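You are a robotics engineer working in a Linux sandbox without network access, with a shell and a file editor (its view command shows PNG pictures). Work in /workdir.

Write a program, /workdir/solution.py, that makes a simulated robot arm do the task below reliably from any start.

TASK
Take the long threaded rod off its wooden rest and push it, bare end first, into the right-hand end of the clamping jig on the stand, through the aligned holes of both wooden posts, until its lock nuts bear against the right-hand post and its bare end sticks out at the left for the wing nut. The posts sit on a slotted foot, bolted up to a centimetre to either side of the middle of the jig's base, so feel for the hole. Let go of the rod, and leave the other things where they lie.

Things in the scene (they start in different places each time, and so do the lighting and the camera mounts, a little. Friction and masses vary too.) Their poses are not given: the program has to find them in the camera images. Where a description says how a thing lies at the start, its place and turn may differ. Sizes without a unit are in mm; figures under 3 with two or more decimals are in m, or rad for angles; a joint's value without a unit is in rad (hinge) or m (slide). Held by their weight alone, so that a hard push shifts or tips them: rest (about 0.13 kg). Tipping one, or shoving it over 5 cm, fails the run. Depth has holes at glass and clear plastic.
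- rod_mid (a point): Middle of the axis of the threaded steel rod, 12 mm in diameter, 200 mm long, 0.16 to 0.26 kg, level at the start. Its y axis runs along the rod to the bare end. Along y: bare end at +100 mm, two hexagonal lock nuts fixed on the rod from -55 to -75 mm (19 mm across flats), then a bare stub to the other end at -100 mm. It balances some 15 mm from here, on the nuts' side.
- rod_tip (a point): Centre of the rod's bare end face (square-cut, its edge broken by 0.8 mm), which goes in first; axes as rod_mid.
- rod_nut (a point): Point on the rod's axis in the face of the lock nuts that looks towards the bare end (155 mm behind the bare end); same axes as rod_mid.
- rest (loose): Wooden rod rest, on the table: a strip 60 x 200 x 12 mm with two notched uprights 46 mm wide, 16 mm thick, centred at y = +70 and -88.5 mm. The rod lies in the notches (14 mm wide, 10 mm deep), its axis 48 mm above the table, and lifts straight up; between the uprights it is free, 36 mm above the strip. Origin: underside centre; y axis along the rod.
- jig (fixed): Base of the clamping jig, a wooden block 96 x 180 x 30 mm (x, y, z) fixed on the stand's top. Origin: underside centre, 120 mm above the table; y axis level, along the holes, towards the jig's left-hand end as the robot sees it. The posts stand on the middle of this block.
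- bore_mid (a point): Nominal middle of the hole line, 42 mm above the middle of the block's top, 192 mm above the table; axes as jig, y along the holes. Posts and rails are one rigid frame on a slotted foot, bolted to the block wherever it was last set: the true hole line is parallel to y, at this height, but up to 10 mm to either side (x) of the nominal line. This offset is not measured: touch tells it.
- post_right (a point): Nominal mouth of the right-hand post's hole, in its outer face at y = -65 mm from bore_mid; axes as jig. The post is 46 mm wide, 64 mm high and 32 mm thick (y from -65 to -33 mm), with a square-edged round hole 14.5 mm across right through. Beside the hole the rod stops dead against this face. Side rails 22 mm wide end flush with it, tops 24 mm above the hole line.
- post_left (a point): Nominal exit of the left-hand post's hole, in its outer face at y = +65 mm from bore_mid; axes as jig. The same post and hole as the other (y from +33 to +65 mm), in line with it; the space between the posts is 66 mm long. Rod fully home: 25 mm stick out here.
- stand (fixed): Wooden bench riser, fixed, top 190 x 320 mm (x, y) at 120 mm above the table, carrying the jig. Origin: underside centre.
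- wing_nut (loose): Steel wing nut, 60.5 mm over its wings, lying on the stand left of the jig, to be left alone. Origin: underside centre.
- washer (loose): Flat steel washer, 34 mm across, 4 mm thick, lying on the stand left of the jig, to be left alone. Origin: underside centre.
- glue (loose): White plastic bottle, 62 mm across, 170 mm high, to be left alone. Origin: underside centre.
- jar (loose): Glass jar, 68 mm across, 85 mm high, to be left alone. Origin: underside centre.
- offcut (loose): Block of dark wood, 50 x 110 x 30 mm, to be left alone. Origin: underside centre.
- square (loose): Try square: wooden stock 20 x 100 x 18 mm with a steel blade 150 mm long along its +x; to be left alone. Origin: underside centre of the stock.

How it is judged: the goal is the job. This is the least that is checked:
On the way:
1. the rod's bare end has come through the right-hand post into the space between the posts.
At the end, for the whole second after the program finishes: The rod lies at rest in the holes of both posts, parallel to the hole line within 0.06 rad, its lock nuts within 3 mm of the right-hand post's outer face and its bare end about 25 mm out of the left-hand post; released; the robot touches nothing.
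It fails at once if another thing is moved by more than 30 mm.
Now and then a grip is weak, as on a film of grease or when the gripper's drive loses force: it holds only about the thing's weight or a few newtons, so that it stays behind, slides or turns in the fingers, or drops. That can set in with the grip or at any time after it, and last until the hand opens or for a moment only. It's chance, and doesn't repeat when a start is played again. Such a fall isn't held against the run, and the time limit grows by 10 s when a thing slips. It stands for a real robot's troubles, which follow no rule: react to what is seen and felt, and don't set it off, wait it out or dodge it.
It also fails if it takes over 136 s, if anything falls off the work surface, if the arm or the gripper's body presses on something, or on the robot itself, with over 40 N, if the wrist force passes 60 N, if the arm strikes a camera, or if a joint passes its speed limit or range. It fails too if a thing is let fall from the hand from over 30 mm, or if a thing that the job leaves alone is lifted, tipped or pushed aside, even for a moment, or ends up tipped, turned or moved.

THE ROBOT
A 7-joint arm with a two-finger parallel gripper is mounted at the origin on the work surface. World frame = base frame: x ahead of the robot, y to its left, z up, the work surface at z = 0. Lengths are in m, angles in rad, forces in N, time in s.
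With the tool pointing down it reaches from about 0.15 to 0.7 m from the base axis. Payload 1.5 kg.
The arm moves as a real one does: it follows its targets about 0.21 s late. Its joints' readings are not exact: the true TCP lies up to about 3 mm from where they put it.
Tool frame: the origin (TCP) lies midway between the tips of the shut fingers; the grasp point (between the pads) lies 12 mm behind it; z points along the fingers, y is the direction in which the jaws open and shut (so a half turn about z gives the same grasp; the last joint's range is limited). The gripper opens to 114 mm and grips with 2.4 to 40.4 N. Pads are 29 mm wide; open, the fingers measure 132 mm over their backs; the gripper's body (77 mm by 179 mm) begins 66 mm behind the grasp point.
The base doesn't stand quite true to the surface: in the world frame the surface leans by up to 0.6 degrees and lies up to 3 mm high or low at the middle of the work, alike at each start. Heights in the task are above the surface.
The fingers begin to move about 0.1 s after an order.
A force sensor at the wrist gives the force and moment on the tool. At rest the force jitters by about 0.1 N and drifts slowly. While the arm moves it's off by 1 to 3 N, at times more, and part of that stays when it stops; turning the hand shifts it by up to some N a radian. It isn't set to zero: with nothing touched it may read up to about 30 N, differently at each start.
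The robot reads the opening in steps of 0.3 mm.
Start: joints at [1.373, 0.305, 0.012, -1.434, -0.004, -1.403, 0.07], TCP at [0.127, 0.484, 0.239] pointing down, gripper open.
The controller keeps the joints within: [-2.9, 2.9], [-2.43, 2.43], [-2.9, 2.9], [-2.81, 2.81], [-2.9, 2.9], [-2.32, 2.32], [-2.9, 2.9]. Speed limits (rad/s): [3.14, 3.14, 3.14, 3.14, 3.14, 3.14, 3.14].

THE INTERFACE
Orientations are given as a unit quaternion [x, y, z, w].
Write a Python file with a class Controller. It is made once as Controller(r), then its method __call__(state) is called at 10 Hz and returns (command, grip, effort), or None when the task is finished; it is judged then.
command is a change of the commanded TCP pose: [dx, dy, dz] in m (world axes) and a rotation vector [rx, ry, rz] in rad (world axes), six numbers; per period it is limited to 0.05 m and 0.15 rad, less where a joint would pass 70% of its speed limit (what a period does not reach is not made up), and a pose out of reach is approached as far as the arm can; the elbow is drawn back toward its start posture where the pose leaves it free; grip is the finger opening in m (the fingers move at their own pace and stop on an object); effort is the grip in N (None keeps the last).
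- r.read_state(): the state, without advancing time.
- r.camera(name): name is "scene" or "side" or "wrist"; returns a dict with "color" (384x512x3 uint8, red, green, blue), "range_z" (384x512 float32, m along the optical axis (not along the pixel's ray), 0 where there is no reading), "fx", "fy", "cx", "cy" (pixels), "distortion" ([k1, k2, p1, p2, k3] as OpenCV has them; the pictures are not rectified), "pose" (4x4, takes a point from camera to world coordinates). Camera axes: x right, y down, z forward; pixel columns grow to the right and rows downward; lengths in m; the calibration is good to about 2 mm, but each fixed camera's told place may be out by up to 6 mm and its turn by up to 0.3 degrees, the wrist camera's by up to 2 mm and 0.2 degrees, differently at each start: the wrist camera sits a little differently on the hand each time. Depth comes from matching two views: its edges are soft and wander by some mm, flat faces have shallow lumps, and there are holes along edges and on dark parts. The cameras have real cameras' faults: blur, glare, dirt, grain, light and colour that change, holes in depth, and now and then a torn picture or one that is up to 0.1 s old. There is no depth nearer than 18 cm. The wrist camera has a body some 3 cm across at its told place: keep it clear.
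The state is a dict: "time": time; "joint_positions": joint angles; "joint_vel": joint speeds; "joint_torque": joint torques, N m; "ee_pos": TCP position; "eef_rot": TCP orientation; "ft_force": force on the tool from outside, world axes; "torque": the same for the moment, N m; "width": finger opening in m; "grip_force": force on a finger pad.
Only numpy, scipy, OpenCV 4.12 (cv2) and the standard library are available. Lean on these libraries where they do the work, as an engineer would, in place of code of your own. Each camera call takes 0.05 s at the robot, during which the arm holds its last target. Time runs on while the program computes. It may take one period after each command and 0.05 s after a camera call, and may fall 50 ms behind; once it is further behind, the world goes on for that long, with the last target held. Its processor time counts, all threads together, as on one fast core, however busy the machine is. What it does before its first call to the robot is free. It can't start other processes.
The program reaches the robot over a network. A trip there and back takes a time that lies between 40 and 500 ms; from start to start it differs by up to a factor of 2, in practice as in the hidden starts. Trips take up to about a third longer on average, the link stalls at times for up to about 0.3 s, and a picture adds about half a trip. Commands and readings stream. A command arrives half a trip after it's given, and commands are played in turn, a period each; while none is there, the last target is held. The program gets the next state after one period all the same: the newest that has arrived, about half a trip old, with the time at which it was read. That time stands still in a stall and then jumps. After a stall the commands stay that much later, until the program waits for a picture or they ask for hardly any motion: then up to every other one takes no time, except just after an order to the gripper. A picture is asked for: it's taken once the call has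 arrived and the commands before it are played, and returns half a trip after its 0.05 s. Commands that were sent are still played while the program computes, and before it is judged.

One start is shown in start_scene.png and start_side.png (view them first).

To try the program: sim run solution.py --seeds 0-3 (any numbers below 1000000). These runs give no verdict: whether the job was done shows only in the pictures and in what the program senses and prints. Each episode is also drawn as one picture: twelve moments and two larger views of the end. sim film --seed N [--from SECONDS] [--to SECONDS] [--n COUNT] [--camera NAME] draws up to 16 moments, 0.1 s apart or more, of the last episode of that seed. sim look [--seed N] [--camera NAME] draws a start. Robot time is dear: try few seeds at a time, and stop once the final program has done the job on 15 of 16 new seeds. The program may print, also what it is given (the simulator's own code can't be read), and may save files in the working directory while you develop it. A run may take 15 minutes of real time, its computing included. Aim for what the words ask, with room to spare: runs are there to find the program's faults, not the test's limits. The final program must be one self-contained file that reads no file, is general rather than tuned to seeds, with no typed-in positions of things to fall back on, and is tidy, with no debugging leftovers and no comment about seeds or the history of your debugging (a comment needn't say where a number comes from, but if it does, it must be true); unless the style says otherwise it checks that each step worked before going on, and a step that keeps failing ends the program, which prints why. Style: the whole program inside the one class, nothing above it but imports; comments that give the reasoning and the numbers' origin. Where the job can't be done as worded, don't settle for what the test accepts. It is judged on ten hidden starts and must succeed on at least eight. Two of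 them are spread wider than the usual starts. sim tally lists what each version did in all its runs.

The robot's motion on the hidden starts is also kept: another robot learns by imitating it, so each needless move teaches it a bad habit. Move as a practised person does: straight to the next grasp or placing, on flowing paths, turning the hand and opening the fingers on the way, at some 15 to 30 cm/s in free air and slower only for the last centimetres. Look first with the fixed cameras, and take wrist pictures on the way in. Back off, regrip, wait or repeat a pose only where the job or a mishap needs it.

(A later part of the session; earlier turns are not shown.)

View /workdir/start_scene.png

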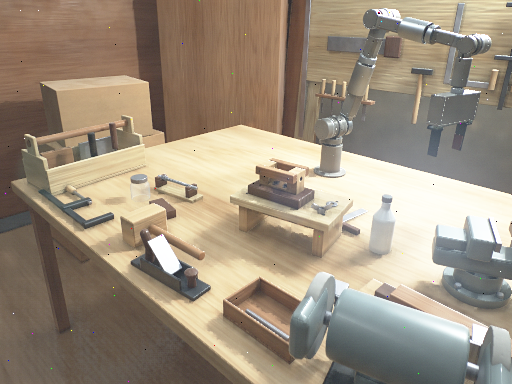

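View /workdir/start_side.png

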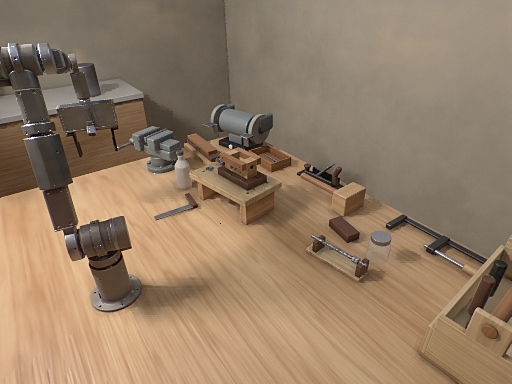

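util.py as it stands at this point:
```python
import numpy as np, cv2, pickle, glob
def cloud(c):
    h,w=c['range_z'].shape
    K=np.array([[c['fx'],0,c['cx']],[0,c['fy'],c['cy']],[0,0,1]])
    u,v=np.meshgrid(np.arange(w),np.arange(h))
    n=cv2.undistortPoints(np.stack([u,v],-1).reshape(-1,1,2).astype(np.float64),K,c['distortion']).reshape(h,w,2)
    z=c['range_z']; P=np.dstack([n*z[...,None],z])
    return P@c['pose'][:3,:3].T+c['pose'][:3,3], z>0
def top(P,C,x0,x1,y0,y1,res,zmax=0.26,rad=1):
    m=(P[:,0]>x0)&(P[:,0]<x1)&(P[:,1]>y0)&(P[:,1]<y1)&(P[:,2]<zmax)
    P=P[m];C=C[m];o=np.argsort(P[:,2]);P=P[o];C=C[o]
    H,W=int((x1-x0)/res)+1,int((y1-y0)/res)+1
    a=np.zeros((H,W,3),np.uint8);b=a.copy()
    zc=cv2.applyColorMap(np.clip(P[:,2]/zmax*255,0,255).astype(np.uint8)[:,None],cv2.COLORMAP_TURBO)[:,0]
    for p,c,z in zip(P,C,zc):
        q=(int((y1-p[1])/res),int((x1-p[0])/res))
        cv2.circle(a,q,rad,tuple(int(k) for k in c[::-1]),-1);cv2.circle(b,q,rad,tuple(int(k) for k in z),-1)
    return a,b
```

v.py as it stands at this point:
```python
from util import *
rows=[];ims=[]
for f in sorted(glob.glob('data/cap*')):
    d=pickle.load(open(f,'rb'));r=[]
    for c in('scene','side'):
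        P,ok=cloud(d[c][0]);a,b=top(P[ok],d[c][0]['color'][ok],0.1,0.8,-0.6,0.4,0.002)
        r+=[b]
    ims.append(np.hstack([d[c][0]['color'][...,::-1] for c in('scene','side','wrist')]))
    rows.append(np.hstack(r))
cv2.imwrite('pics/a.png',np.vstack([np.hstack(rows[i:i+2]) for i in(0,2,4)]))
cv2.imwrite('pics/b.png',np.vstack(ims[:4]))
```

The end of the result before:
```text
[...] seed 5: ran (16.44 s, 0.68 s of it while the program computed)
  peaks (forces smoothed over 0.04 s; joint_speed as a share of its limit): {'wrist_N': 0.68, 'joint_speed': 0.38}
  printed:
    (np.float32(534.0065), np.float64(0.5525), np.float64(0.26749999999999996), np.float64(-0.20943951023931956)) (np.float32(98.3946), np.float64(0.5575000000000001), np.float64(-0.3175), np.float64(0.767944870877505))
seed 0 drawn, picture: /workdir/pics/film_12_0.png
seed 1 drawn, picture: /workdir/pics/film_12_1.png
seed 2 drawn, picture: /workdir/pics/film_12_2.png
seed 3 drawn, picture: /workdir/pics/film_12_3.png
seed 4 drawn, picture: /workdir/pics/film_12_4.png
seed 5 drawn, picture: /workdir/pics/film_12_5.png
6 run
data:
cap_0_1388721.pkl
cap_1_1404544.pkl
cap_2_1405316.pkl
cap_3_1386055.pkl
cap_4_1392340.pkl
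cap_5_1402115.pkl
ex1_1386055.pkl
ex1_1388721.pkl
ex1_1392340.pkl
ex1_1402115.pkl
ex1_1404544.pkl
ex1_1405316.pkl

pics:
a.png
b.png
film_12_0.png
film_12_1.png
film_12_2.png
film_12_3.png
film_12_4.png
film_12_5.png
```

```bash
cd /workdir; cat > v.py <<'E'
from util import *
np.set_printoptions(precision=4,suppress=True,linewidth=200)
rows=[]
for f in sorted(glob.glob('data/ex1*')):
    log,pics=pickle.load(open(f,'rb'));D={p[0]:p[1:] for p in pics};r=[]
    for t in('jig1','rod1'):
        c=D[t][0];P,ok=cloud(c)
        lo,hi=(0.1,0.23) if t[0]=='j' else(-0.01,0.07)
        z=cv2.applyColorMap(np.clip((P[...,2]-lo)/(hi-lo)*255,0,255).astype(np.uint8),cv2.COLORMAP_TURBO);z[~ok]=0
        r+=[c['color'][...,::-1],z]
    rows.append(np.hstack(r))
    for t in('jig0','jig1','jig2','rod0','rod1'): print(t,D[t][0]['pose'][:3,3],D[t][1]['time'],D[t][1]['ee_pos'],D[t][1]['joint_positions'])
cv2.imwrite('pics/a.png',np.vstack(rows[:3]));cv2.imwrite('pics/b.png',np.vstack(rows[3:]))
for st,p,q in log: print('%.2f'%st['time'],p,(st['ee_pos']-p)*1000,st['ft_force'],st['torque'],'%.4f'%st['width'])
E
python3 v.py
```

View /workdir/pics/a.png

View /workdir/pics/b.png

```text
jig0 [0.4953 0.0338 0.4598] 6.3167 [0.5045 0.1028 0.2925] [ 0.5053  0.4086 -0.3772 -1.19    0.1455 -1.5734  1.8685]
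jig1 [0.5011 0.0334 0.457 ] 7.5167 [0.5062 0.103  0.292 ] [ 0.464   0.3962 -0.3081 -1.1963  0.1149 -1.5703  1.8927]
jig2 [0.4999 0.0327 0.4573] 8.2917 [0.5057 0.103  0.292 ] [ 0.4605  0.3938 -0.3017 -1.1985  0.1121 -1.57    1.8948]
rod0 [ 0.5468 -0.4074  0.3264] 11.575 [ 0.5456 -0.3457  0.153 ] [-0.4702  0.7069 -0.0829 -1.0448  0.0499 -1.3932  1.0323]
rod1 [ 0.5509 -0.418   0.3163] 12.8667 [ 0.546  -0.3473  0.1506] [-0.4876  0.7065 -0.0506 -1.0478  0.0283 -1.3911  1.0437]
jig0 [0.5249 0.0084 0.4594] 5.8417 [0.5092 0.0736 0.2925] [ 0.4415  0.4035 -0.3634 -1.1947  0.1371 -1.5706  1.465 ]
jig1 [0.5305 0.0063 0.457 ] 6.8833 [0.5112 0.0733 0.2919] [ 0.4004  0.3925 -0.2967 -1.1999  0.1079 -1.568   1.4896]
jig2 [0.5293 0.0049 0.4574] 7.4417 [0.5108 0.073  0.292 ] [ 0.3952  0.3894 -0.2887 -1.2026  0.1045 -1.5676  1.492 ]
rod0 [ 0.5822 -0.4322  0.3264] 10.5833 [ 0.5805 -0.3703  0.1534] [-0.4914  0.822  -0.0655 -0.8323  0.0434 -1.4899  1.0345]
rod1 [ 0.5858 -0.443   0.3163] 11.5833 [ 0.5812 -0.3723  0.1495] [-0.5064  0.8249 -0.0326 -0.833   0.0192 -1.488   1.0447]
jig0 [0.5412 0.1964 0.4623] 6.175 [0.5549 0.2665 0.2943] [ 0.6077  0.6474 -0.2567 -0.7937  0.155  -1.7168  2.2051]
jig1 [0.5463 0.1992 0.4556] 7.4417 [0.5562 0.268  0.2915] [ 0.5816  0.6404 -0.1872 -0.8003  0.1118 -1.714   2.231 ]
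jig2 [0.545  0.1983 0.4573] 8.1583 [0.5557 0.268  0.292 ] [ 0.5799  0.6378 -0.182  -0.8024  0.1085 -1.7136  2.2326]
rod0 [ 0.6071 -0.3538  0.3286] 11.4667 [ 0.5595 -0.3163  0.1541] [-0.4718  0.6763  0.0218 -1.0836 -0.0186 -1.3789  0.3577]
rod1 [ 0.613  -0.365   0.3171] 12.6583 [ 0.5614 -0.3174  0.1517] [-0.4786  0.6815  0.0348 -1.0801 -0.0271 -1.3779  0.3608]
jig0 [0.5609 0.1725 0.4623] 6.6833 [0.5802 0.2419 0.2936] [ 0.541   0.6868 -0.2474 -0.7264  0.158  -1.7445  2.2288]
jig1 [0.5664 0.1749 0.4555] 8.0833 [0.581  0.243  0.2918] [ 0.5174  0.6771 -0.1779 -0.7351  0.1121 -1.7413  2.2512]
jig2 [0.5651 0.1742 0.4573] 8.8667 [0.5807 0.243  0.292 ] [ 0.5166  0.6758 -0.1753 -0.7363  0.1104 -1.7411  2.2519]
rod0 [ 0.6035 -0.3953  0.329 ] 12.2417 [ 0.5803 -0.3411  0.1533] [-0.4907  0.7596  0.0245 -0.9367 -0.0218 -1.4449  0.7557]
rod1 [ 0.6091 -0.4071  0.317 ] 13.5667 [ 0.5815 -0.3425  0.1514] [-0.499   0.7627  0.0411 -0.9349 -0.0337 -1.4442  0.7611]
jig0 [ 0.6327 -0.0215  0.4609] 5.9417 [0.6341 0.0471 0.2931] [ 0.2176  0.712  -0.2542 -0.6851  0.165  -1.7615  1.6284]
jig1 [ 0.6412 -0.0219  0.4554] 7.0 [0.6363 0.0479 0.2911] [ 0.1961  0.7062 -0.1878 -0.6882  0.12   -1.7595  1.6497]
jig2 [ 0.6397 -0.0224  0.4573] 7.6667 [0.6358 0.048  0.292 ] [ 0.1933  0.7019 -0.1782 -0.6916  0.1134 -1.7587  1.6524]
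rod0 [ 0.433  -0.3013  0.3278] 10.8417 [ 0.4213 -0.236   0.1543] [-0.302   0.3555 -0.1819 -1.6166  0.0638 -1.1763  1.0102]
rod1 [ 0.43   -0.3071  0.3155] 12.0667 [ 0.4208 -0.2371  0.1511] [-0.3247  0.3545 -0.1538 -1.6241  0.0522 -1.1702  1.0156]
jig0 [0.6335 0.0142 0.4612] 5.6667 [0.6541 0.0815 0.2935] [ 0.2379  0.7926 -0.23   -0.5326  0.1667 -1.8301  1.9712]
jig1 [0.6417 0.0148 0.4548] 6.725 [0.6562 0.0829 0.2911] [ 0.221   0.7878 -0.1596 -0.5355  0.1146 -1.8288  1.9913]
jig2 [0.6402 0.0142 0.4573] 7.275 [0.6557 0.083  0.292 ] [ 0.2198  0.7846 -0.1538 -0.5378  0.1103 -1.8283  1.9927]
rod0 [ 0.4916 -0.3642  0.3274] 10.3333 [ 0.4814 -0.2997  0.1552] [-0.4413  0.5186 -0.0853 -1.3567  0.0391 -1.2691  0.9802]
rod1 [ 0.4899 -0.3721  0.3159] 11.425 [ 0.4806 -0.302   0.1501] [-0.4597  0.5218 -0.0627 -1.3633  0.0275 -1.262   0.9826]
0.00 [0.1245 0.4823 0.237 ] [-1.2714  0.9628 -0.5119] [ -0.5329  -5.1846 -20.1377] [ 0.1499  0.2893 -0.0796] 0.1142
1.68 [0.1282 0.4795 0.2385] [-5.2234  3.8592 -1.9995] [ -0.76    -5.1689 -20.0745] [ 0.1592  0.3069 -0.0742] 0.1142
1.74 [0.1343 0.4749 0.2409] [-11.1941   8.4025  -4.366 ] [ -0.6881  -5.1498 -19.9897] [ 0.1591  0.2992 -0.0797] 0.1142
1.87 [0.1424 0.4688 0.244 ] [-19.3459  14.5845  -7.5163] [ -0.5994  -5.2104 -20.131 ] [ 0.1509  0.2933 -0.0814] 0.1142
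1.97 [0.1526 0.4611 0.2479] [-29.5131  22.2628 -11.3345] [ -0.5881  -5.072  -20.0876] [ 0.1649  0.3048 -0.0768] 0.1142
2.08 [0.1646 0.452  0.2522] [-41.0831  31.2789 -15.0166] [ -0.8048  -4.9292 -20.5061] [ 0.1837  0.3181 -0.0747] 0.1142
2.14 [0.1783 0.4416 0.257 ] [-53.2959  41.0792 -18.8778] [ -0.8388  -5.1642 -20.1352] [ 0.1692  0.3011 -0.0808] 0.1142
2.27 [0.1936 0.43   0.2621] [-63.9605  50.7184 -21.6397] [ -0.6174  -5.0147 -20.1696] [ 0.1963  0.3222 -0.0745] 0.1142
2.38 [0.2102 0.4174 0.2673] [-73.7948  59.1379 -24.145 ] [ -1.7088  -5.0929 -20.2152] [ 0.1919  0.2949 -0.0793] 0.1142
2.48 [0.2282 0.4038 0.2726] [-83.8532  66.8339 -26.6018] [ -1.2189  -5.1584 -20.0792] [ 0.2079  0.3096 -0.0796] 0.1142
2.58 [0.2472 0.3894 0.2777] [-93.0689  73.9158 -28.3052] [ -1.1425  -4.8352 -19.9517] [ 0.2176  0.2936 -0.0815] 0.1142
2.68 [0.2672 0.3742 0.2828] [-101.531    80.5001  -29.1718] [ -1.8846  -5.2565 -20.5602] [ 0.2301  0.2789 -0.0747] 0.1142
2.78 [0.2881 0.3585 0.2875] [-109.1831   86.2942  -29.4294] [ -1.2693  -4.5963 -21.5191] [ 0.2576  0.2655 -0.0705] 0.1142
2.88 [0.3096 0.3422 0.2918] [-116.0676   90.8779  -29.5207] [ -2.1537  -4.8284 -20.3767] [ 0.2645  0.2264 -0.0748] 0.1142
2.98 [0.3316 0.3255 0.2958] [-123.0796   94.7588  -29.7602] [ -1.3928  -5.6845 -20.1332] [ 0.2837  0.2386 -0.0671] 0.1142
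3.09 [0.3539 0.3086 0.2992] [-127.2072   97.6027  -28.1174] [ -1.2505  -4.9667 -20.1093] [ 0.317   0.1908 -0.0636] 0.1142
3.16 [0.3765 0.2915 0.302 ] [-137.6406  105.6096  -27.5765] [ -1.2257  -6.2028 -19.4749] [ 0.3272  0.168  -0.0615] 0.1142
3.28 [0.3992 0.2743 0.3043] [-136.2     104.6753  -23.5193] [ -1.254   -5.8233 -21.244 ] [ 0.3669  0.1099 -0.0626] 0.1142
3.34 [0.4218 0.2572 0.306 ] [-147.6132  113.0573  -21.9678] [ -0.5365  -6.2982 -19.1744] [ 0.3462  0.0928 -0.0498] 0.1142
3.46 [0.4442 0.2402 0.3071] [-148.1293  112.8594  -16.2611] [ -2.5274  -5.215  -19.7079] [ 0.3747  0.0963 -0.0353] 0.1142
3.57 [0.4662 0.2236 0.3077] [-147.5097  112.5055  -11.9914] [ -2.0631  -4.9816 -19.7711] [ 0.3641  0.0205 -0.0385] 0.1142
3.68 [0.4877 0.2073 0.3077] [-143.7019  109.7016   -7.612 ] [ -2.8122  -7.3559 -19.17  ] [ 0.3594 -0.0318 -0.0173] 0.1142
3.78 [0.5085 0.1915 0.3071] [-142.3818  108.7947   -3.8932] [ -3.7086  -4.7234 -19.4042] [ 0.3448 -0.074  -0.0134] 0.1142
3.87 [0.5285 0.1764 0.3062] [-143.7542  109.8824   -0.6519] [ -2.8981  -5.7417 -18.9032] [ 0.3295 -0.1008 -0.0123] 0.1142
3.98 [0.5476 0.162  0.3048] [-138.5157  106.0097    3.0716] [ -2.6066  -4.6954 -20.0294] [ 0.3036 -0.1537  0.0024] 0.1142
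4.08 [0.5655 0.1484 0.3032] [-132.3074  101.3892    6.441 ] [ -2.2843  -6.5614 -20.5148] [ 0.2863 -0.2019  0.0206] 0.1142
4.18 [0.5822 0.1357 0.3013] [-126.9522   97.4255    9.3003] [ -5.1101  -4.6914 -19.7357] [ 0.258  -0.2275  0.0172] 0.1142
4.28 [0.5975 0.1242 0.2993] [-122.3388   94.0267   11.7164] [ -2.6345  -4.7093 -19.48  ] [ 0.2117 -0.2544  0.0272] 0.1142
4.39 [0.6112 0.1138 0.2973] [-111.4569   85.8943   13.6601] [ -4.6924  -5.439  -20.4939] [ 0.1819 -0.2801  0.0388] 0.1142
4.46 [0.6232 0.1047 0.2954] [-109.8467   84.7059   15.2619] [ -3.8867  -4.1167 -19.7733] [ 0.1478 -0.2892  0.0553] 0.1142
4.55 [0.6333 0.097  0.2936] [-101.8257   78.2636   16.3226] [ -3.4204  -4.1202 -20.6254] [ 0.1459 -0.3067  0.0528] 0.1142
4.62 [0.6415 0.0908 0.2921] [-97.1705  73.7549  17.2866] [ -3.2013  -5.7936 -18.5304] [ 0.083  -0.3108  0.0597] 0.1142
4.78 [0.6475 0.0863 0.291 ] [-74.7679  55.3731  16.1682] [ -2.221   -4.4087 -20.4247] [ 0.0499 -0.3209  0.0528] 0.1142
4.87 [0.6512 0.0835 0.2903] [-63.5296  45.8935  15.2548] [ -3.0451  -4.2301 -20.1159] [ 0.02   -0.3207  0.0587] 0.1142
4.98 [0.6525 0.0825 0.29  ] [-47.8159  33.6128  13.289 ] [ -3.4849  -4.724  -21.933 ] [-0.0136 -0.3229  0.0609] 0.1142
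5.08 [0.6525 0.0825 0.29  ] [-35.0664  24.0121  11.3189] [ -2.9098  -4.2417 -21.3332] [-0.0512 -0.3257  0.0674] 0.1142
5.77 [0.6525 0.0825 0.29  ] [ 2.4259 -0.1896  2.8511] [ -3.0807  -4.1294 -19.8206] [-0.0931 -0.2945  0.0736] 0.1142
5.87 [0.6525 0.0825 0.29  ] [2.8056 0.5214 2.441 ] [ -3.2452  -4.2282 -20.0341] [-0.1007 -0.2929  0.0794] 0.1142
5.96 [0.6525 0.0825 0.29  ] [2.921  1.2119 2.2153] [ -3.3387  -3.7551 -20.145 ] [-0.1033 -0.287   0.073 ] 0.1142
6.05 [0.6525 0.0825 0.29  ] [2.9323 2.0405 2.074 ] [ -3.4804  -3.7748 -19.8354] [-0.0982 -0.2919  0.0676] 0.1142
6.16 [0.6517 0.0807 0.2903] [3.6934 5.007  1.6537] [ -3.1714  -3.5517 -19.8772] [-0.0793 -0.2742  0.0764] 0.1142
7.37 [0.6493 0.0755 0.291 ] [6.4124 7.486  0.9927] [ -3.1442  -3.8011 -20.079 ] [-0.1069 -0.2842  0.0739] 0.1142
7.48 [0.6455 0.0672 0.2921] [10.1997 15.7709 -0.0562] [ -3.0857  -3.751  -20.1615] [-0.1006 -0.2742  0.0771] 0.1142
7.57 [0.6405 0.0561 0.2932] [15.2477 26.8897 -1.1529] [ -3.1257  -3.759  -20.0769] [-0.1026 -0.2931  0.0687] 0.1142
7.62 [0.6343 0.0425 0.2941] [21.4495 40.4863 -2.0658] [ -3.042   -3.8681 -20.1744] [-0.1047 -0.2809  0.0679] 0.1142
7.77 [0.6271 0.0266 0.2945] [28.3321 55.8824 -2.5237] [ -3.1848  -3.5868 -20.2505] [-0.0857 -0.2916  0.0627] 0.1142
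7.86 [0.619  0.0089 0.2942] [35.4836 71.78   -1.9926] [ -3.4932  -3.7894 -20.047 ] [-0.0814 -0.2928  0.0747] 0.1142
7.95 [ 0.6102 -0.0105  0.2928] [42.4366 87.0344 -0.0722] [ -3.4136  -3.7046 -20.1816] [-0.0759 -0.2903  0.0722] 0.1142
8.07 [ 0.6008 -0.0313  0.2903] [47.7109 98.1171  3.8279] [ -3.4326  -3.395  -19.4018] [-0.0946 -0.2919  0.0718] 0.1142
8.17 [ 0.5909 -0.053   0.2863] [ 53.5405 110.624    8.7808] [ -2.7646  -4.2322 -20.042 ] [-0.0785 -0.2923  0.0679] 0.1142
8.28 [ 0.5807 -0.0755  0.2809] [ 57.181  118.2346  15.2286] [ -3.5357  -3.5499 -20.0667] [-0.0735 -0.293   0.0758] 0.1142
8.38 [ 0.5702 -0.0985  0.274 ] [ 61.4169 127.1814  22.6618] [ -3.4197  -3.6518 -20.356 ] [-0.0883 -0.2896  0.0615] 0.1142
8.47 [ 0.5598 -0.1215  0.2656] [ 64.5823 133.8311  30.9393] [ -1.9231  -4.5962 -19.5227] [-0.0661 -0.2903  0.0692] 0.1142
8.57 [ 0.5493 -0.1445  0.2559] [ 66.7943 138.4231  39.6208] [ -2.6946  -4.3471 -20.9416] [-0.0616 -0.304   0.0642] 0.1142
8.68 [ 0.5391 -0.167   0.2449] [ 68.0447 140.8593  48.4065] [ -2.613   -3.2913 -19.6783] [-0.0533 -0.2983  0.07  ] 0.1142
8.78 [ 0.5292 -0.1887  0.233 ] [ 67.5757 139.4997  56.4613] [ -3.2539  -4.2702 -20.0398] [-0.0487 -0.2937  0.0715] 0.1142
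8.88 [ 0.5198 -0.2095  0.2205] [ 67.8382 139.881   64.4225] [ -3.1267  -4.5334 -20.3362] [-0.05   -0.2975  0.063 ] 0.1142
8.93 [ 0.511  -0.2289  0.2077] [ 70.7023 146.1001  73.62  ] [ -3.637   -3.5485 -20.2713] [-0.0486 -0.306   0.0728] 0.1142
9.07 [ 0.5029 -0.2466  0.1951] [ 64.4386 132.3559  76.7921] [ -3.4953  -4.7052 -20.0544] [-0.038  -0.3015  0.0678] 0.1142
9.15 [ 0.4957 -0.2625  0.1832] [ 64.869  133.5309  82.8454] [ -2.2244  -4.3694 -20.4088] [ 0.006  -0.3108  0.068 ] 0.1142
9.28 [ 0.4895 -0.2761  0.1724] [ 59.7089 123.3055  81.7441] [ -2.8968  -4.1987 -20.6489] [-0.0158 -0.3     0.0623] 0.1142
9.38 [ 0.4845 -0.2872  0.1632] [ 54.9222 112.3387  79.9511] [ -2.8427  -4.353  -19.4791] [-0.0278 -0.3003  0.0692] 0.1142
9.47 [ 0.4807 -0.2955  0.1561] [48.6865 98.5421 75.1569] [ -2.2314  -4.0273 -20.0775] [-0.0248 -0.3148  0.0677] 0.1142
9.57 [ 0.4783 -0.3007  0.1516] [41.2389 82.4637 67.6802] [ -2.2287  -5.1653 -20.9606] [-0.0084 -0.3144  0.0612] 0.1142
9.62 [ 0.4775 -0.3025  0.15  ] [38.0954 75.7492 64.8129] [ -3.7463  -5.3029 -20.7317] [-0.0758 -0.2841  0.0638] 0.1142
9.76 [ 0.4775 -0.3025  0.15  ] [26.5913 51.4079 50.206 ] [ -3.593   -5.0424 -20.6472] [-0.0254 -0.3011  0.0674] 0.1142
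10.42 [ 0.4775 -0.3025  0.15  ] [3.6071 1.7459 3.5581] [ -3.4813  -4.3364 -19.9804] [-0.0008 -0.3189  0.062 ] 0.1142
10.58 [ 0.4775 -0.3025  0.15  ] [3.5518 1.0854 2.3982] [ -3.0883  -4.4649 -20.1425] [ 0.0135 -0.3208  0.069 ] 0.1142
10.68 [ 0.4775 -0.3025  0.15  ] [3.5097 0.9304 2.1803] [ -3.2766  -4.1824 -20.1781] [ 0.01   -0.3065  0.0702] 0.1142
10.78 [ 0.4775 -0.3025  0.15  ] [3.4487 0.7944 2.1002] [ -3.1528  -4.1323 -20.0217] [ 0.0144 -0.3136  0.0694] 0.1142
10.88 [ 0.4775 -0.3025  0.15  ] [3.3935 0.7069 1.9088] [ -3.3503  -4.3345 -20.0002] [ 0.0069 -0.3143  0.0747] 0.1142
11.51 [ 0.4775 -0.3025  0.15  ] [3.0956 0.5383 0.0063] [ -3.2971  -4.286  -20.0511] [ 0.0102 -0.3076  0.0678] 0.1142
11.64 [ 0.4775 -0.3025  0.15  ] [3.2092 0.4668 0.8004] [ -3.3068  -4.0718 -20.1876] [ 0.0146 -0.3159  0.071 ] 0.1142
11.74 [ 0.4775 -0.3025  0.15  ] [3.2677 0.4424 1.3411] [ -3.2677  -4.1987 -19.9339] [ 0.0187 -0.2945  0.0707] 0.1142
11.82 [ 0.4775 -0.3025  0.15  ] [3.3014 0.4273 1.6508] [ -3.1996  -4.4185 -19.9387] [ 0.0126 -0.3046  0.064 ] 0.1142
11.94 [ 0.4775 -0.3025  0.15  ] [3.3929 0.4085 1.9237] [ -3.0943  -4.4019 -19.9772] [ 0.0117 -0.3173  0.066 ] 0.1086
12.04 [ 0.4775 -0.3025  0.15  ] [3.3378 0.4414 1.9583] [ -3.2063  -4.4318 -20.0737] [ 0.0149 -0.3004  0.0737] 0.0980
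12.07 [ 0.4775 -0.3025  0.15  ] [3.3119 0.4561 1.9649] [ -3.1578  -4.3108 -20.1321] [ 0.0018 -0.2988  0.0714] 0.0944
12.24 [ 0.4775 -0.3025  0.15  ] [3.2632 0.4534 1.9966] [ -3.0668  -4.3418 -20.0954] [ 0.0191 -0.3145  0.0633] 0.0757
12.32 [ 0.4775 -0.3025  0.15  ] [3.2554 0.4511 2.0151] [ -3.1613  -4.3145 -20.0873] [ 0.001  -0.3165  0.069 ] 0.0661
12.40 [ 0.4775 -0.3025  0.15  ] [3.2341 0.4501 2.0053] [ -3.0905  -4.3451 -20.0047] [ 0.0077 -0.3047  0.0821] 0.0576
12.51 [ 0.4775 -0.3025  0.15  ] [3.2256 0.4687 2.0109] [ -3.1494  -4.3686 -19.9909] [ 0.0156 -0.3088  0.0684] 0.0454
12.64 [ 0.4775 -0.3025  0.15  ] [3.186  0.4801 1.9926] [ -3.2377  -4.4394 -19.9625] [ 0.0071 -0.3161  0.0637] 0.0303
12.72 [ 0.4775 -0.3025  0.15  ] [3.1813 0.4967 1.9888] [ -3.1399  -4.2936 -20.0111] [ 0.0103 -0.3103  0.0676] 0.0220
12.81 [ 0.4775 -0.3025  0.15  ] [3.161  0.5171 1.984 ] [ -3.1724  -4.3441 -20.0111] [ 0.0127 -0.3073  0.068 ] 0.0138
```

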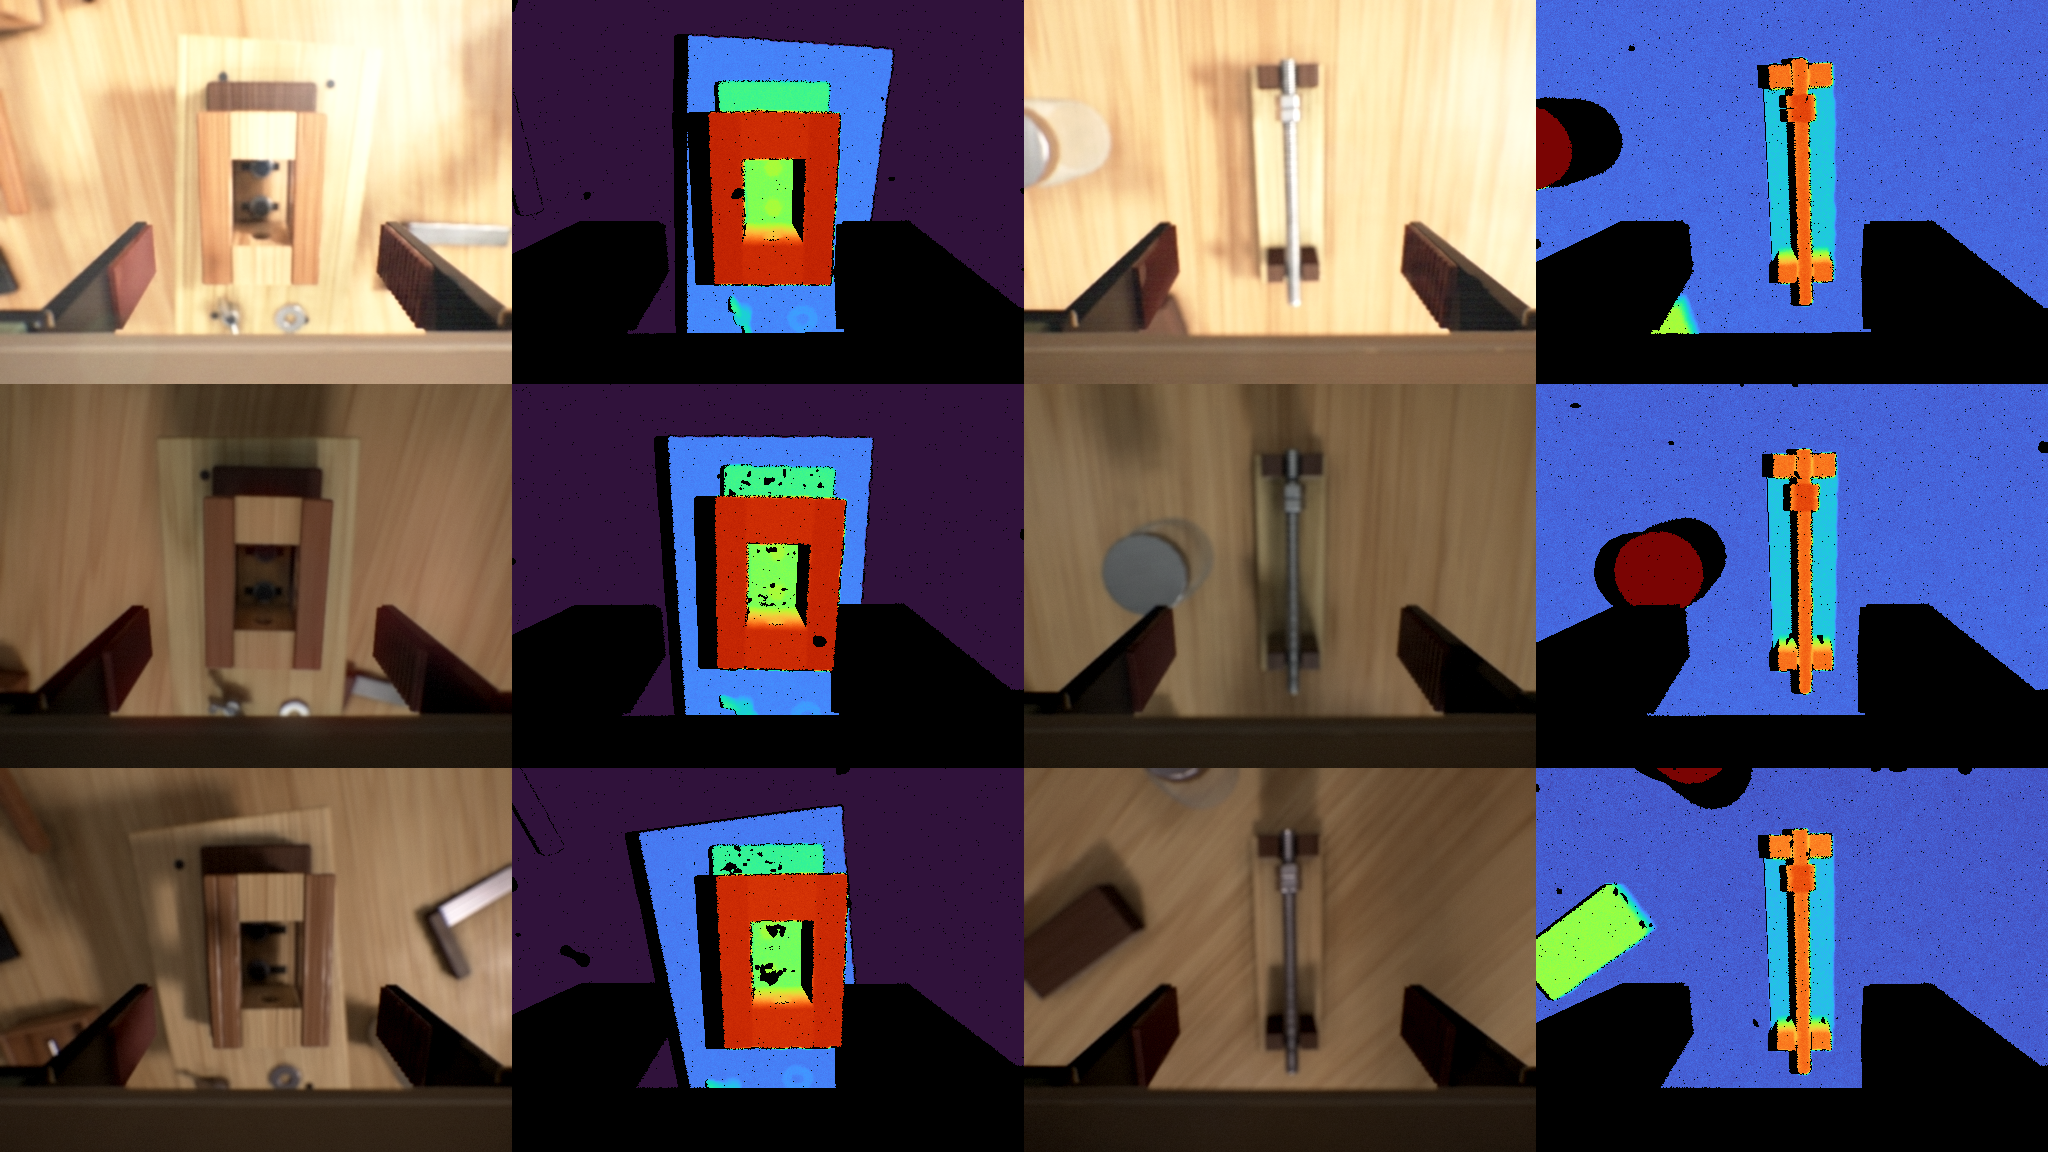

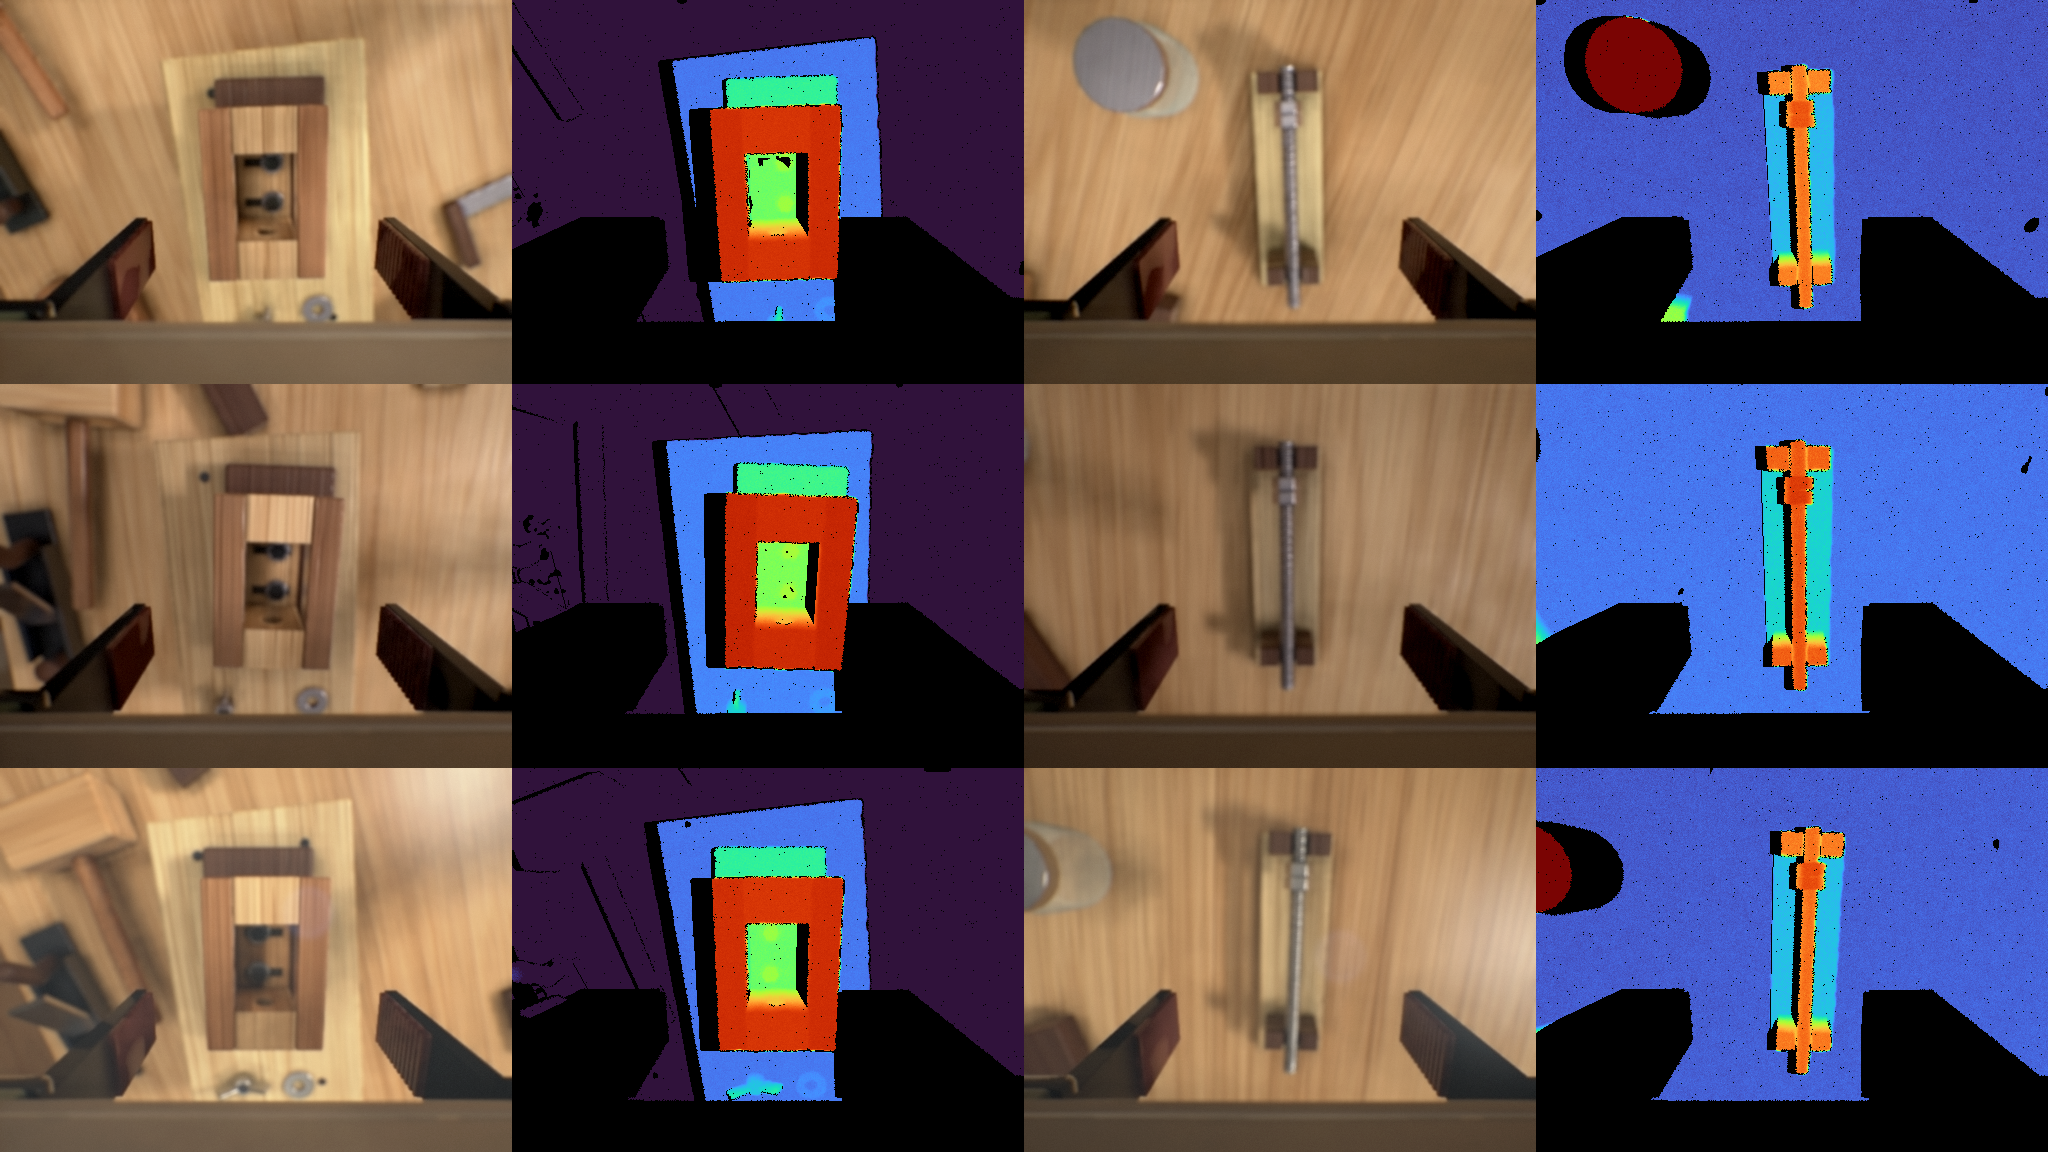

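```bash
cd /workdir; cat > v.py <<'E'
from util import *
from scipy.spatial.transform import Rotation as Rot
from scipy import optimize, ndimage
np.set_printoptions(precision=2,suppress=True,linewidth=200)
def plane(Q):
    A=np.c_[Q[:,:2],np.ones(len(Q))];k=abs(Q[:,2]-np.median(Q[:,2]))<0.008
    for tol in(0.005,0.003,0.002,0.002):
        c=np.linalg.lstsq(A[k],Q[k,2],rcond=None)[0];k=abs(A@c-Q[:,2])<tol
    return c,(A@c-Q[:,2])[k].std()
def proj(c,P):
    T=np.linalg.inv(c['pose']);K=np.array([[c['fx'],0,c['cx']],[0,c['fy'],c['cy']],[0,0,1]])
    return cv2.projectPoints((P.reshape(-1,3)@T[:3,:3].T+T[:3,3]),np.zeros(3),np.zeros(3),K,c['distortion'])[0].reshape(P.shape[:-1]+(2,))
def ortho(c,img,o,R,hx,hy,res=0.00025):
    x,y=np.meshgrid(np.arange(-hx,hx+res/2,res),np.arange(-hy,hy+res/2,res))
    uv=proj(c,o+x[...,None]*R[:,0]+y[...,None]*R[:,1]).astype(np.float32)
    return cv2.remap(img,uv[...,0],uv[...,1],cv2.INTER_LINEAR)
ims=[]
for f in sorted(glob.glob('data/ex1*')):
    log,pics=pickle.load(open(f,'rb'));D={p[0]:p[1:] for p in pics};r=[];j,rr=D['coarse'];print(f)
    for t in('jig0','jig1','jig2','rod0','rod1'):
        c,st=D[t];P,ok=cloud(c);Q=P[ok];site=np.array((j if t[0]=='j' else rr)[1:3])
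        Re=Rot.from_quat(st['eef_rot']).as_matrix()
        s=t+' cam %s %s'%(Re.T@(c['pose'][:3,3]-st['ee_pos'])*1000,Rot.from_matrix(Re.T@c['pose'][:3,:3]).as_euler('zyx',True))
        for h in((0,.12,.216) if t[0]=='j' else (0,)):
            k=abs(Q[:,2]-h)<0.012
            if h==.216:k&=Q[:,2]>np.percentile(Q[k,2],60)-0.0012
            pl,sd=plane(Q[k]);s+=' | %s %.1f sd %.2f'%(pl[:2]*1000,(pl@[*site,1]-h)*1000,sd*1000)
        if t[0]=='j':
            m=(ok&(abs(P[...,2]-(P[...,:2]@pl[:2]+pl[2]))<0.005))
            (cx,cy),(w,h),a=cv2.minAreaRect(P[m][:,:2].astype(np.float32))
            a=(np.radians(a)-j[3]+np.pi/4)%(np.pi/2)-np.pi/4+j[3]
            s+=' rect %.1f %.1f %.1f %.1f %.2f'%(cx*1e3,cy*1e3,w*1e3,h*1e3,np.degrees(a))
            if t=='jig1':
                o=np.array([cx,cy,pl@[cx,cy,1]]);R=Rot.from_euler('z',a).as_matrix()
                A=ortho(c,c['color'][...,::-1].copy(),o,R,.06,.08);B=ortho(c,np.where(ok,np.clip(128+(P[...,2]-o[2])*20000,40,255),0).astype(np.uint8),o,R,.06,.08)
                B=cv2.cvtColor(B,cv2.COLOR_GRAY2BGR)
                for I in(A,B):
                    for x in(-45,-23,23,45):I[::6,240+x*4]=(0,255,0)
                    for y in(-65,-33,33,65):I[320+y*4,::6]=(0,255,0)
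                ims.append(np.vstack([A,B]))
        print(s)
cv2.imwrite('pics/a.png',np.hstack(ims[:4]))
E
python3 v.py
```

View /workdir/pics/a.png

```text
data/ex1_1386055.pkl
jig0 cam [  70.05   -0.01 -167.07] [ 88.39 -14.49  -0.33] | [1.8 3.7] 1.7 sd 0.86 | [1.61 4.23] 1.6 sd 0.75 | [2.84 1.44] 1.5 sd 0.72 rect 507.2 103.7 131.2 90.4 -8.83
jig1 cam [  70.18   -4.41 -164.77] [ 90.   -14.38   0.01] | [1.71 3.79] 1.6 sd 0.85 | [1.17 4.48] 1.6 sd 0.76 | [2.14 2.51] 1.5 sd 0.71 rect 506.8 103.7 130.8 90.6 -8.49
jig2 cam [  70.97   -3.68 -165.08] [ 90.04 -14.43   0.01] | [1.76 3.94] 1.6 sd 0.86 | [0.98 4.64] 1.6 sd 0.76 | [2.61 1.96] 1.5 sd 0.71 rect 506.9 103.7 131.0 90.4 -8.38
rod0 cam [  62.3    -0.77 -173.19] [ 90.32 -14.4    0.06] | [1.84 3.28] -0.1 sd 0.74
rod1 cam [  71.2    -4.27 -165.59] [ 90.02 -14.37   0.09] | [1.87 3.35] -0.1 sd 0.73
data/ex1_1388721.pkl
jig0 cam [  67.42   -1.16 -166.76] [ 88.65 -14.45  -0.27] | [-0.59  4.45] 1.6 sd 0.86 | [-1.11  4.68] 1.5 sd 0.76 | [-1.7   1.86] 1.2 sd 0.72 rect 508.5 74.5 90.5 131.0 10.48
jig1 cam [  70.13   -4.57 -164.82] [ 89.95 -14.39  -0.02] | [-0.62  4.71] 1.6 sd 0.86 | [-0.65  4.94] 1.5 sd 0.76 | [-1.72  1.83] 1.1 sd 0.73 rect 508.5 74.7 90.0 131.3 10.46
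jig2 cam [  71.02   -3.68 -165.12] [ 90.05 -14.43   0.02] | [-0.58  4.49] 1.6 sd 0.86 | [-1.02  4.79] 1.5 sd 0.76 | [-2.1   1.97] 1.2 sd 0.73 rect 508.5 74.6 90.2 131.4 10.40
rod0 cam [  62.47   -1.32 -172.84] [ 89.9  -14.39  -0.02] | [-0.19  3.39] -0.4 sd 0.74
rod1 cam [  71.03   -3.83 -166.72] [ 90.03 -14.33   0.16] | [-0.16  3.5 ] -0.4 sd 0.73
data/ex1_1392340.pkl
jig0 cam [  71.63   -1.03 -167.89] [ 88.45 -14.49  -0.24] | [-1.68  4.13] -0.0 sd 0.86 | [-2.    4.26] 0.0 sd 0.76 | [-0.85  1.82] -0.1 sd 0.71 rect 549.5 266.6 131.5 90.4 -11.22
jig1 cam [  70.07   -4.34 -163.87] [ 90.02 -14.35  -0.04] | [-1.77  4.38] -0.0 sd 0.85 | [-2.35  4.66] 0.0 sd 0.76 | [-0.54  2.37] -0.1 sd 0.72 rect 549.3 266.2 130.5 90.7 -11.50
jig2 cam [  70.96   -3.67 -165.09] [ 90.04 -14.43   0.01] | [-1.88  4.36] -0.1 sd 0.86 | [-1.96  4.58] -0.0 sd 0.76 | [-1.02  2.04] -0.1 sd 0.71 rect 549.4 266.3 130.4 90.8 -11.28
rod0 cam [  60.78   -8.04 -174.27] [ 91.3  -14.38   0.24] | [-1.26  2.72] -1.6 sd 0.74
rod1 cam [  70.73   -3.72 -165.18] [ 90.02 -14.43   0.  ] | [-1.2   2.82] -1.6 sd 0.74
data/ex1_1402115.pkl
jig0 cam [  72.44   -0.44 -168.63] [ 88.26 -14.51  -0.24] | [-0.49  4.74] -0.3 sd 0.86 | [-1.15  5.41] -0.5 sd 0.76 | [0.29 2.02] -0.7 sd 0.72 rect 577.6 241.2 130.9 90.3 -14.54
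jig1 cam [  70.05   -4.49 -163.52] [ 90.03 -14.33  -0.06] | [-0.49  5.26] -0.4 sd 0.86 | [-0.91  5.39] -0.6 sd 0.76 | [0.33 2.17] -0.8 sd 0.71 rect 577.6 240.6 130.5 90.3 -14.60
jig2 cam [  70.95   -3.66 -165.09] [ 90.04 -14.43   0.01] | [-0.56  5.17] -0.4 sd 0.86 | [-0.95  5.65] -0.5 sd 0.76 | [0.63 2.17] -0.7 sd 0.71 rect 577.7 241.1 131.5 90.2 -14.62
rod0 cam [  59.54   -2.97 -175.43] [ 91.01 -14.29   0.2 ] | [-0.71  4.13] -2.1 sd 0.74
rod1 cam [  70.78   -3.52 -165.39] [ 90.03 -14.42   0.01] | [-0.71  4.15] -2.1 sd 0.73
data/ex1_1404544.pkl
jig0 cam [  69.09    1.65 -167.56] [ 88.59 -14.36  -0.33] | [0.27 4.32] 1.7 sd 0.85 | [0.33 4.65] 1.5 sd 0.76 | [1.14 2.14] 1.2 sd 0.71 rect 626.4 47.7 130.2 90.6 -2.10
jig1 cam [  70.45   -4.44 -164.03] [ 90.   -14.4   -0.06] | [0.28 4.43] 1.6 sd 0.85 | [-0.15  4.62] 1.4 sd 0.76 | [1.41 2.46] 1.1 sd 0.71 rect 626.3 48.0 130.2 90.4 -2.12
jig2 cam [  70.98   -3.67 -165.09] [ 90.04 -14.43   0.01] | [0.27 4.7 ] 1.6 sd 0.85 | [-0.15  5.  ] 1.4 sd 0.76 | [0.84 2.62] 1.1 sd 0.71 rect 626.6 47.5 130.5 89.9 -2.06
rod0 cam [  66.43   -7.16 -173.36] [ 90.2  -14.32   0.15] | [0.44 3.55] 1.7 sd 0.74
rod1 cam [  70.97   -3.79 -164.27] [ 90.03 -14.48  -0.1 ] | [0.49 3.63] 1.7 sd 0.73
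data/ex1_1405316.pkl
jig0 cam [  70.86    1.45 -167.45] [ 88.35 -14.37  -0.37] | [-2.67  3.67] -1.5 sd 0.86 | [-2.72  4.  ] -1.2 sd 0.78 | [-3.58  2.03] -1.2 sd 0.71 rect 653.2 83.0 132.0 90.5 -16.26
jig1 cam [  70.05   -4.42 -163.48] [ 89.99 -14.37  -0.09] | [-2.6   4.07] -1.6 sd 0.86 | [-2.96  4.33] -1.3 sd 0.77 | [-4.09  2.63] -1.3 sd 0.71 rect 653.4 83.2 131.1 90.3 -16.20
jig2 cam [  70.99   -3.71 -165.05] [ 90.04 -14.43   0.01] | [-2.61  4.15] -1.6 sd 0.86 | [-2.89  4.67] -1.2 sd 0.77 | [-3.71  2.84] -1.3 sd 0.73 rect 653.3 82.9 131.7 90.2 -16.04
rod0 cam [  65.66   -5.49 -171.97] [ 90.38 -14.38   0.18] | [-2.47  2.52] -1.4 sd 0.74
rod1 cam [  70.89   -3.61 -165.69] [ 90.03 -14.4    0.06] | [-2.42  2.53] -1.4 sd 0.73
```

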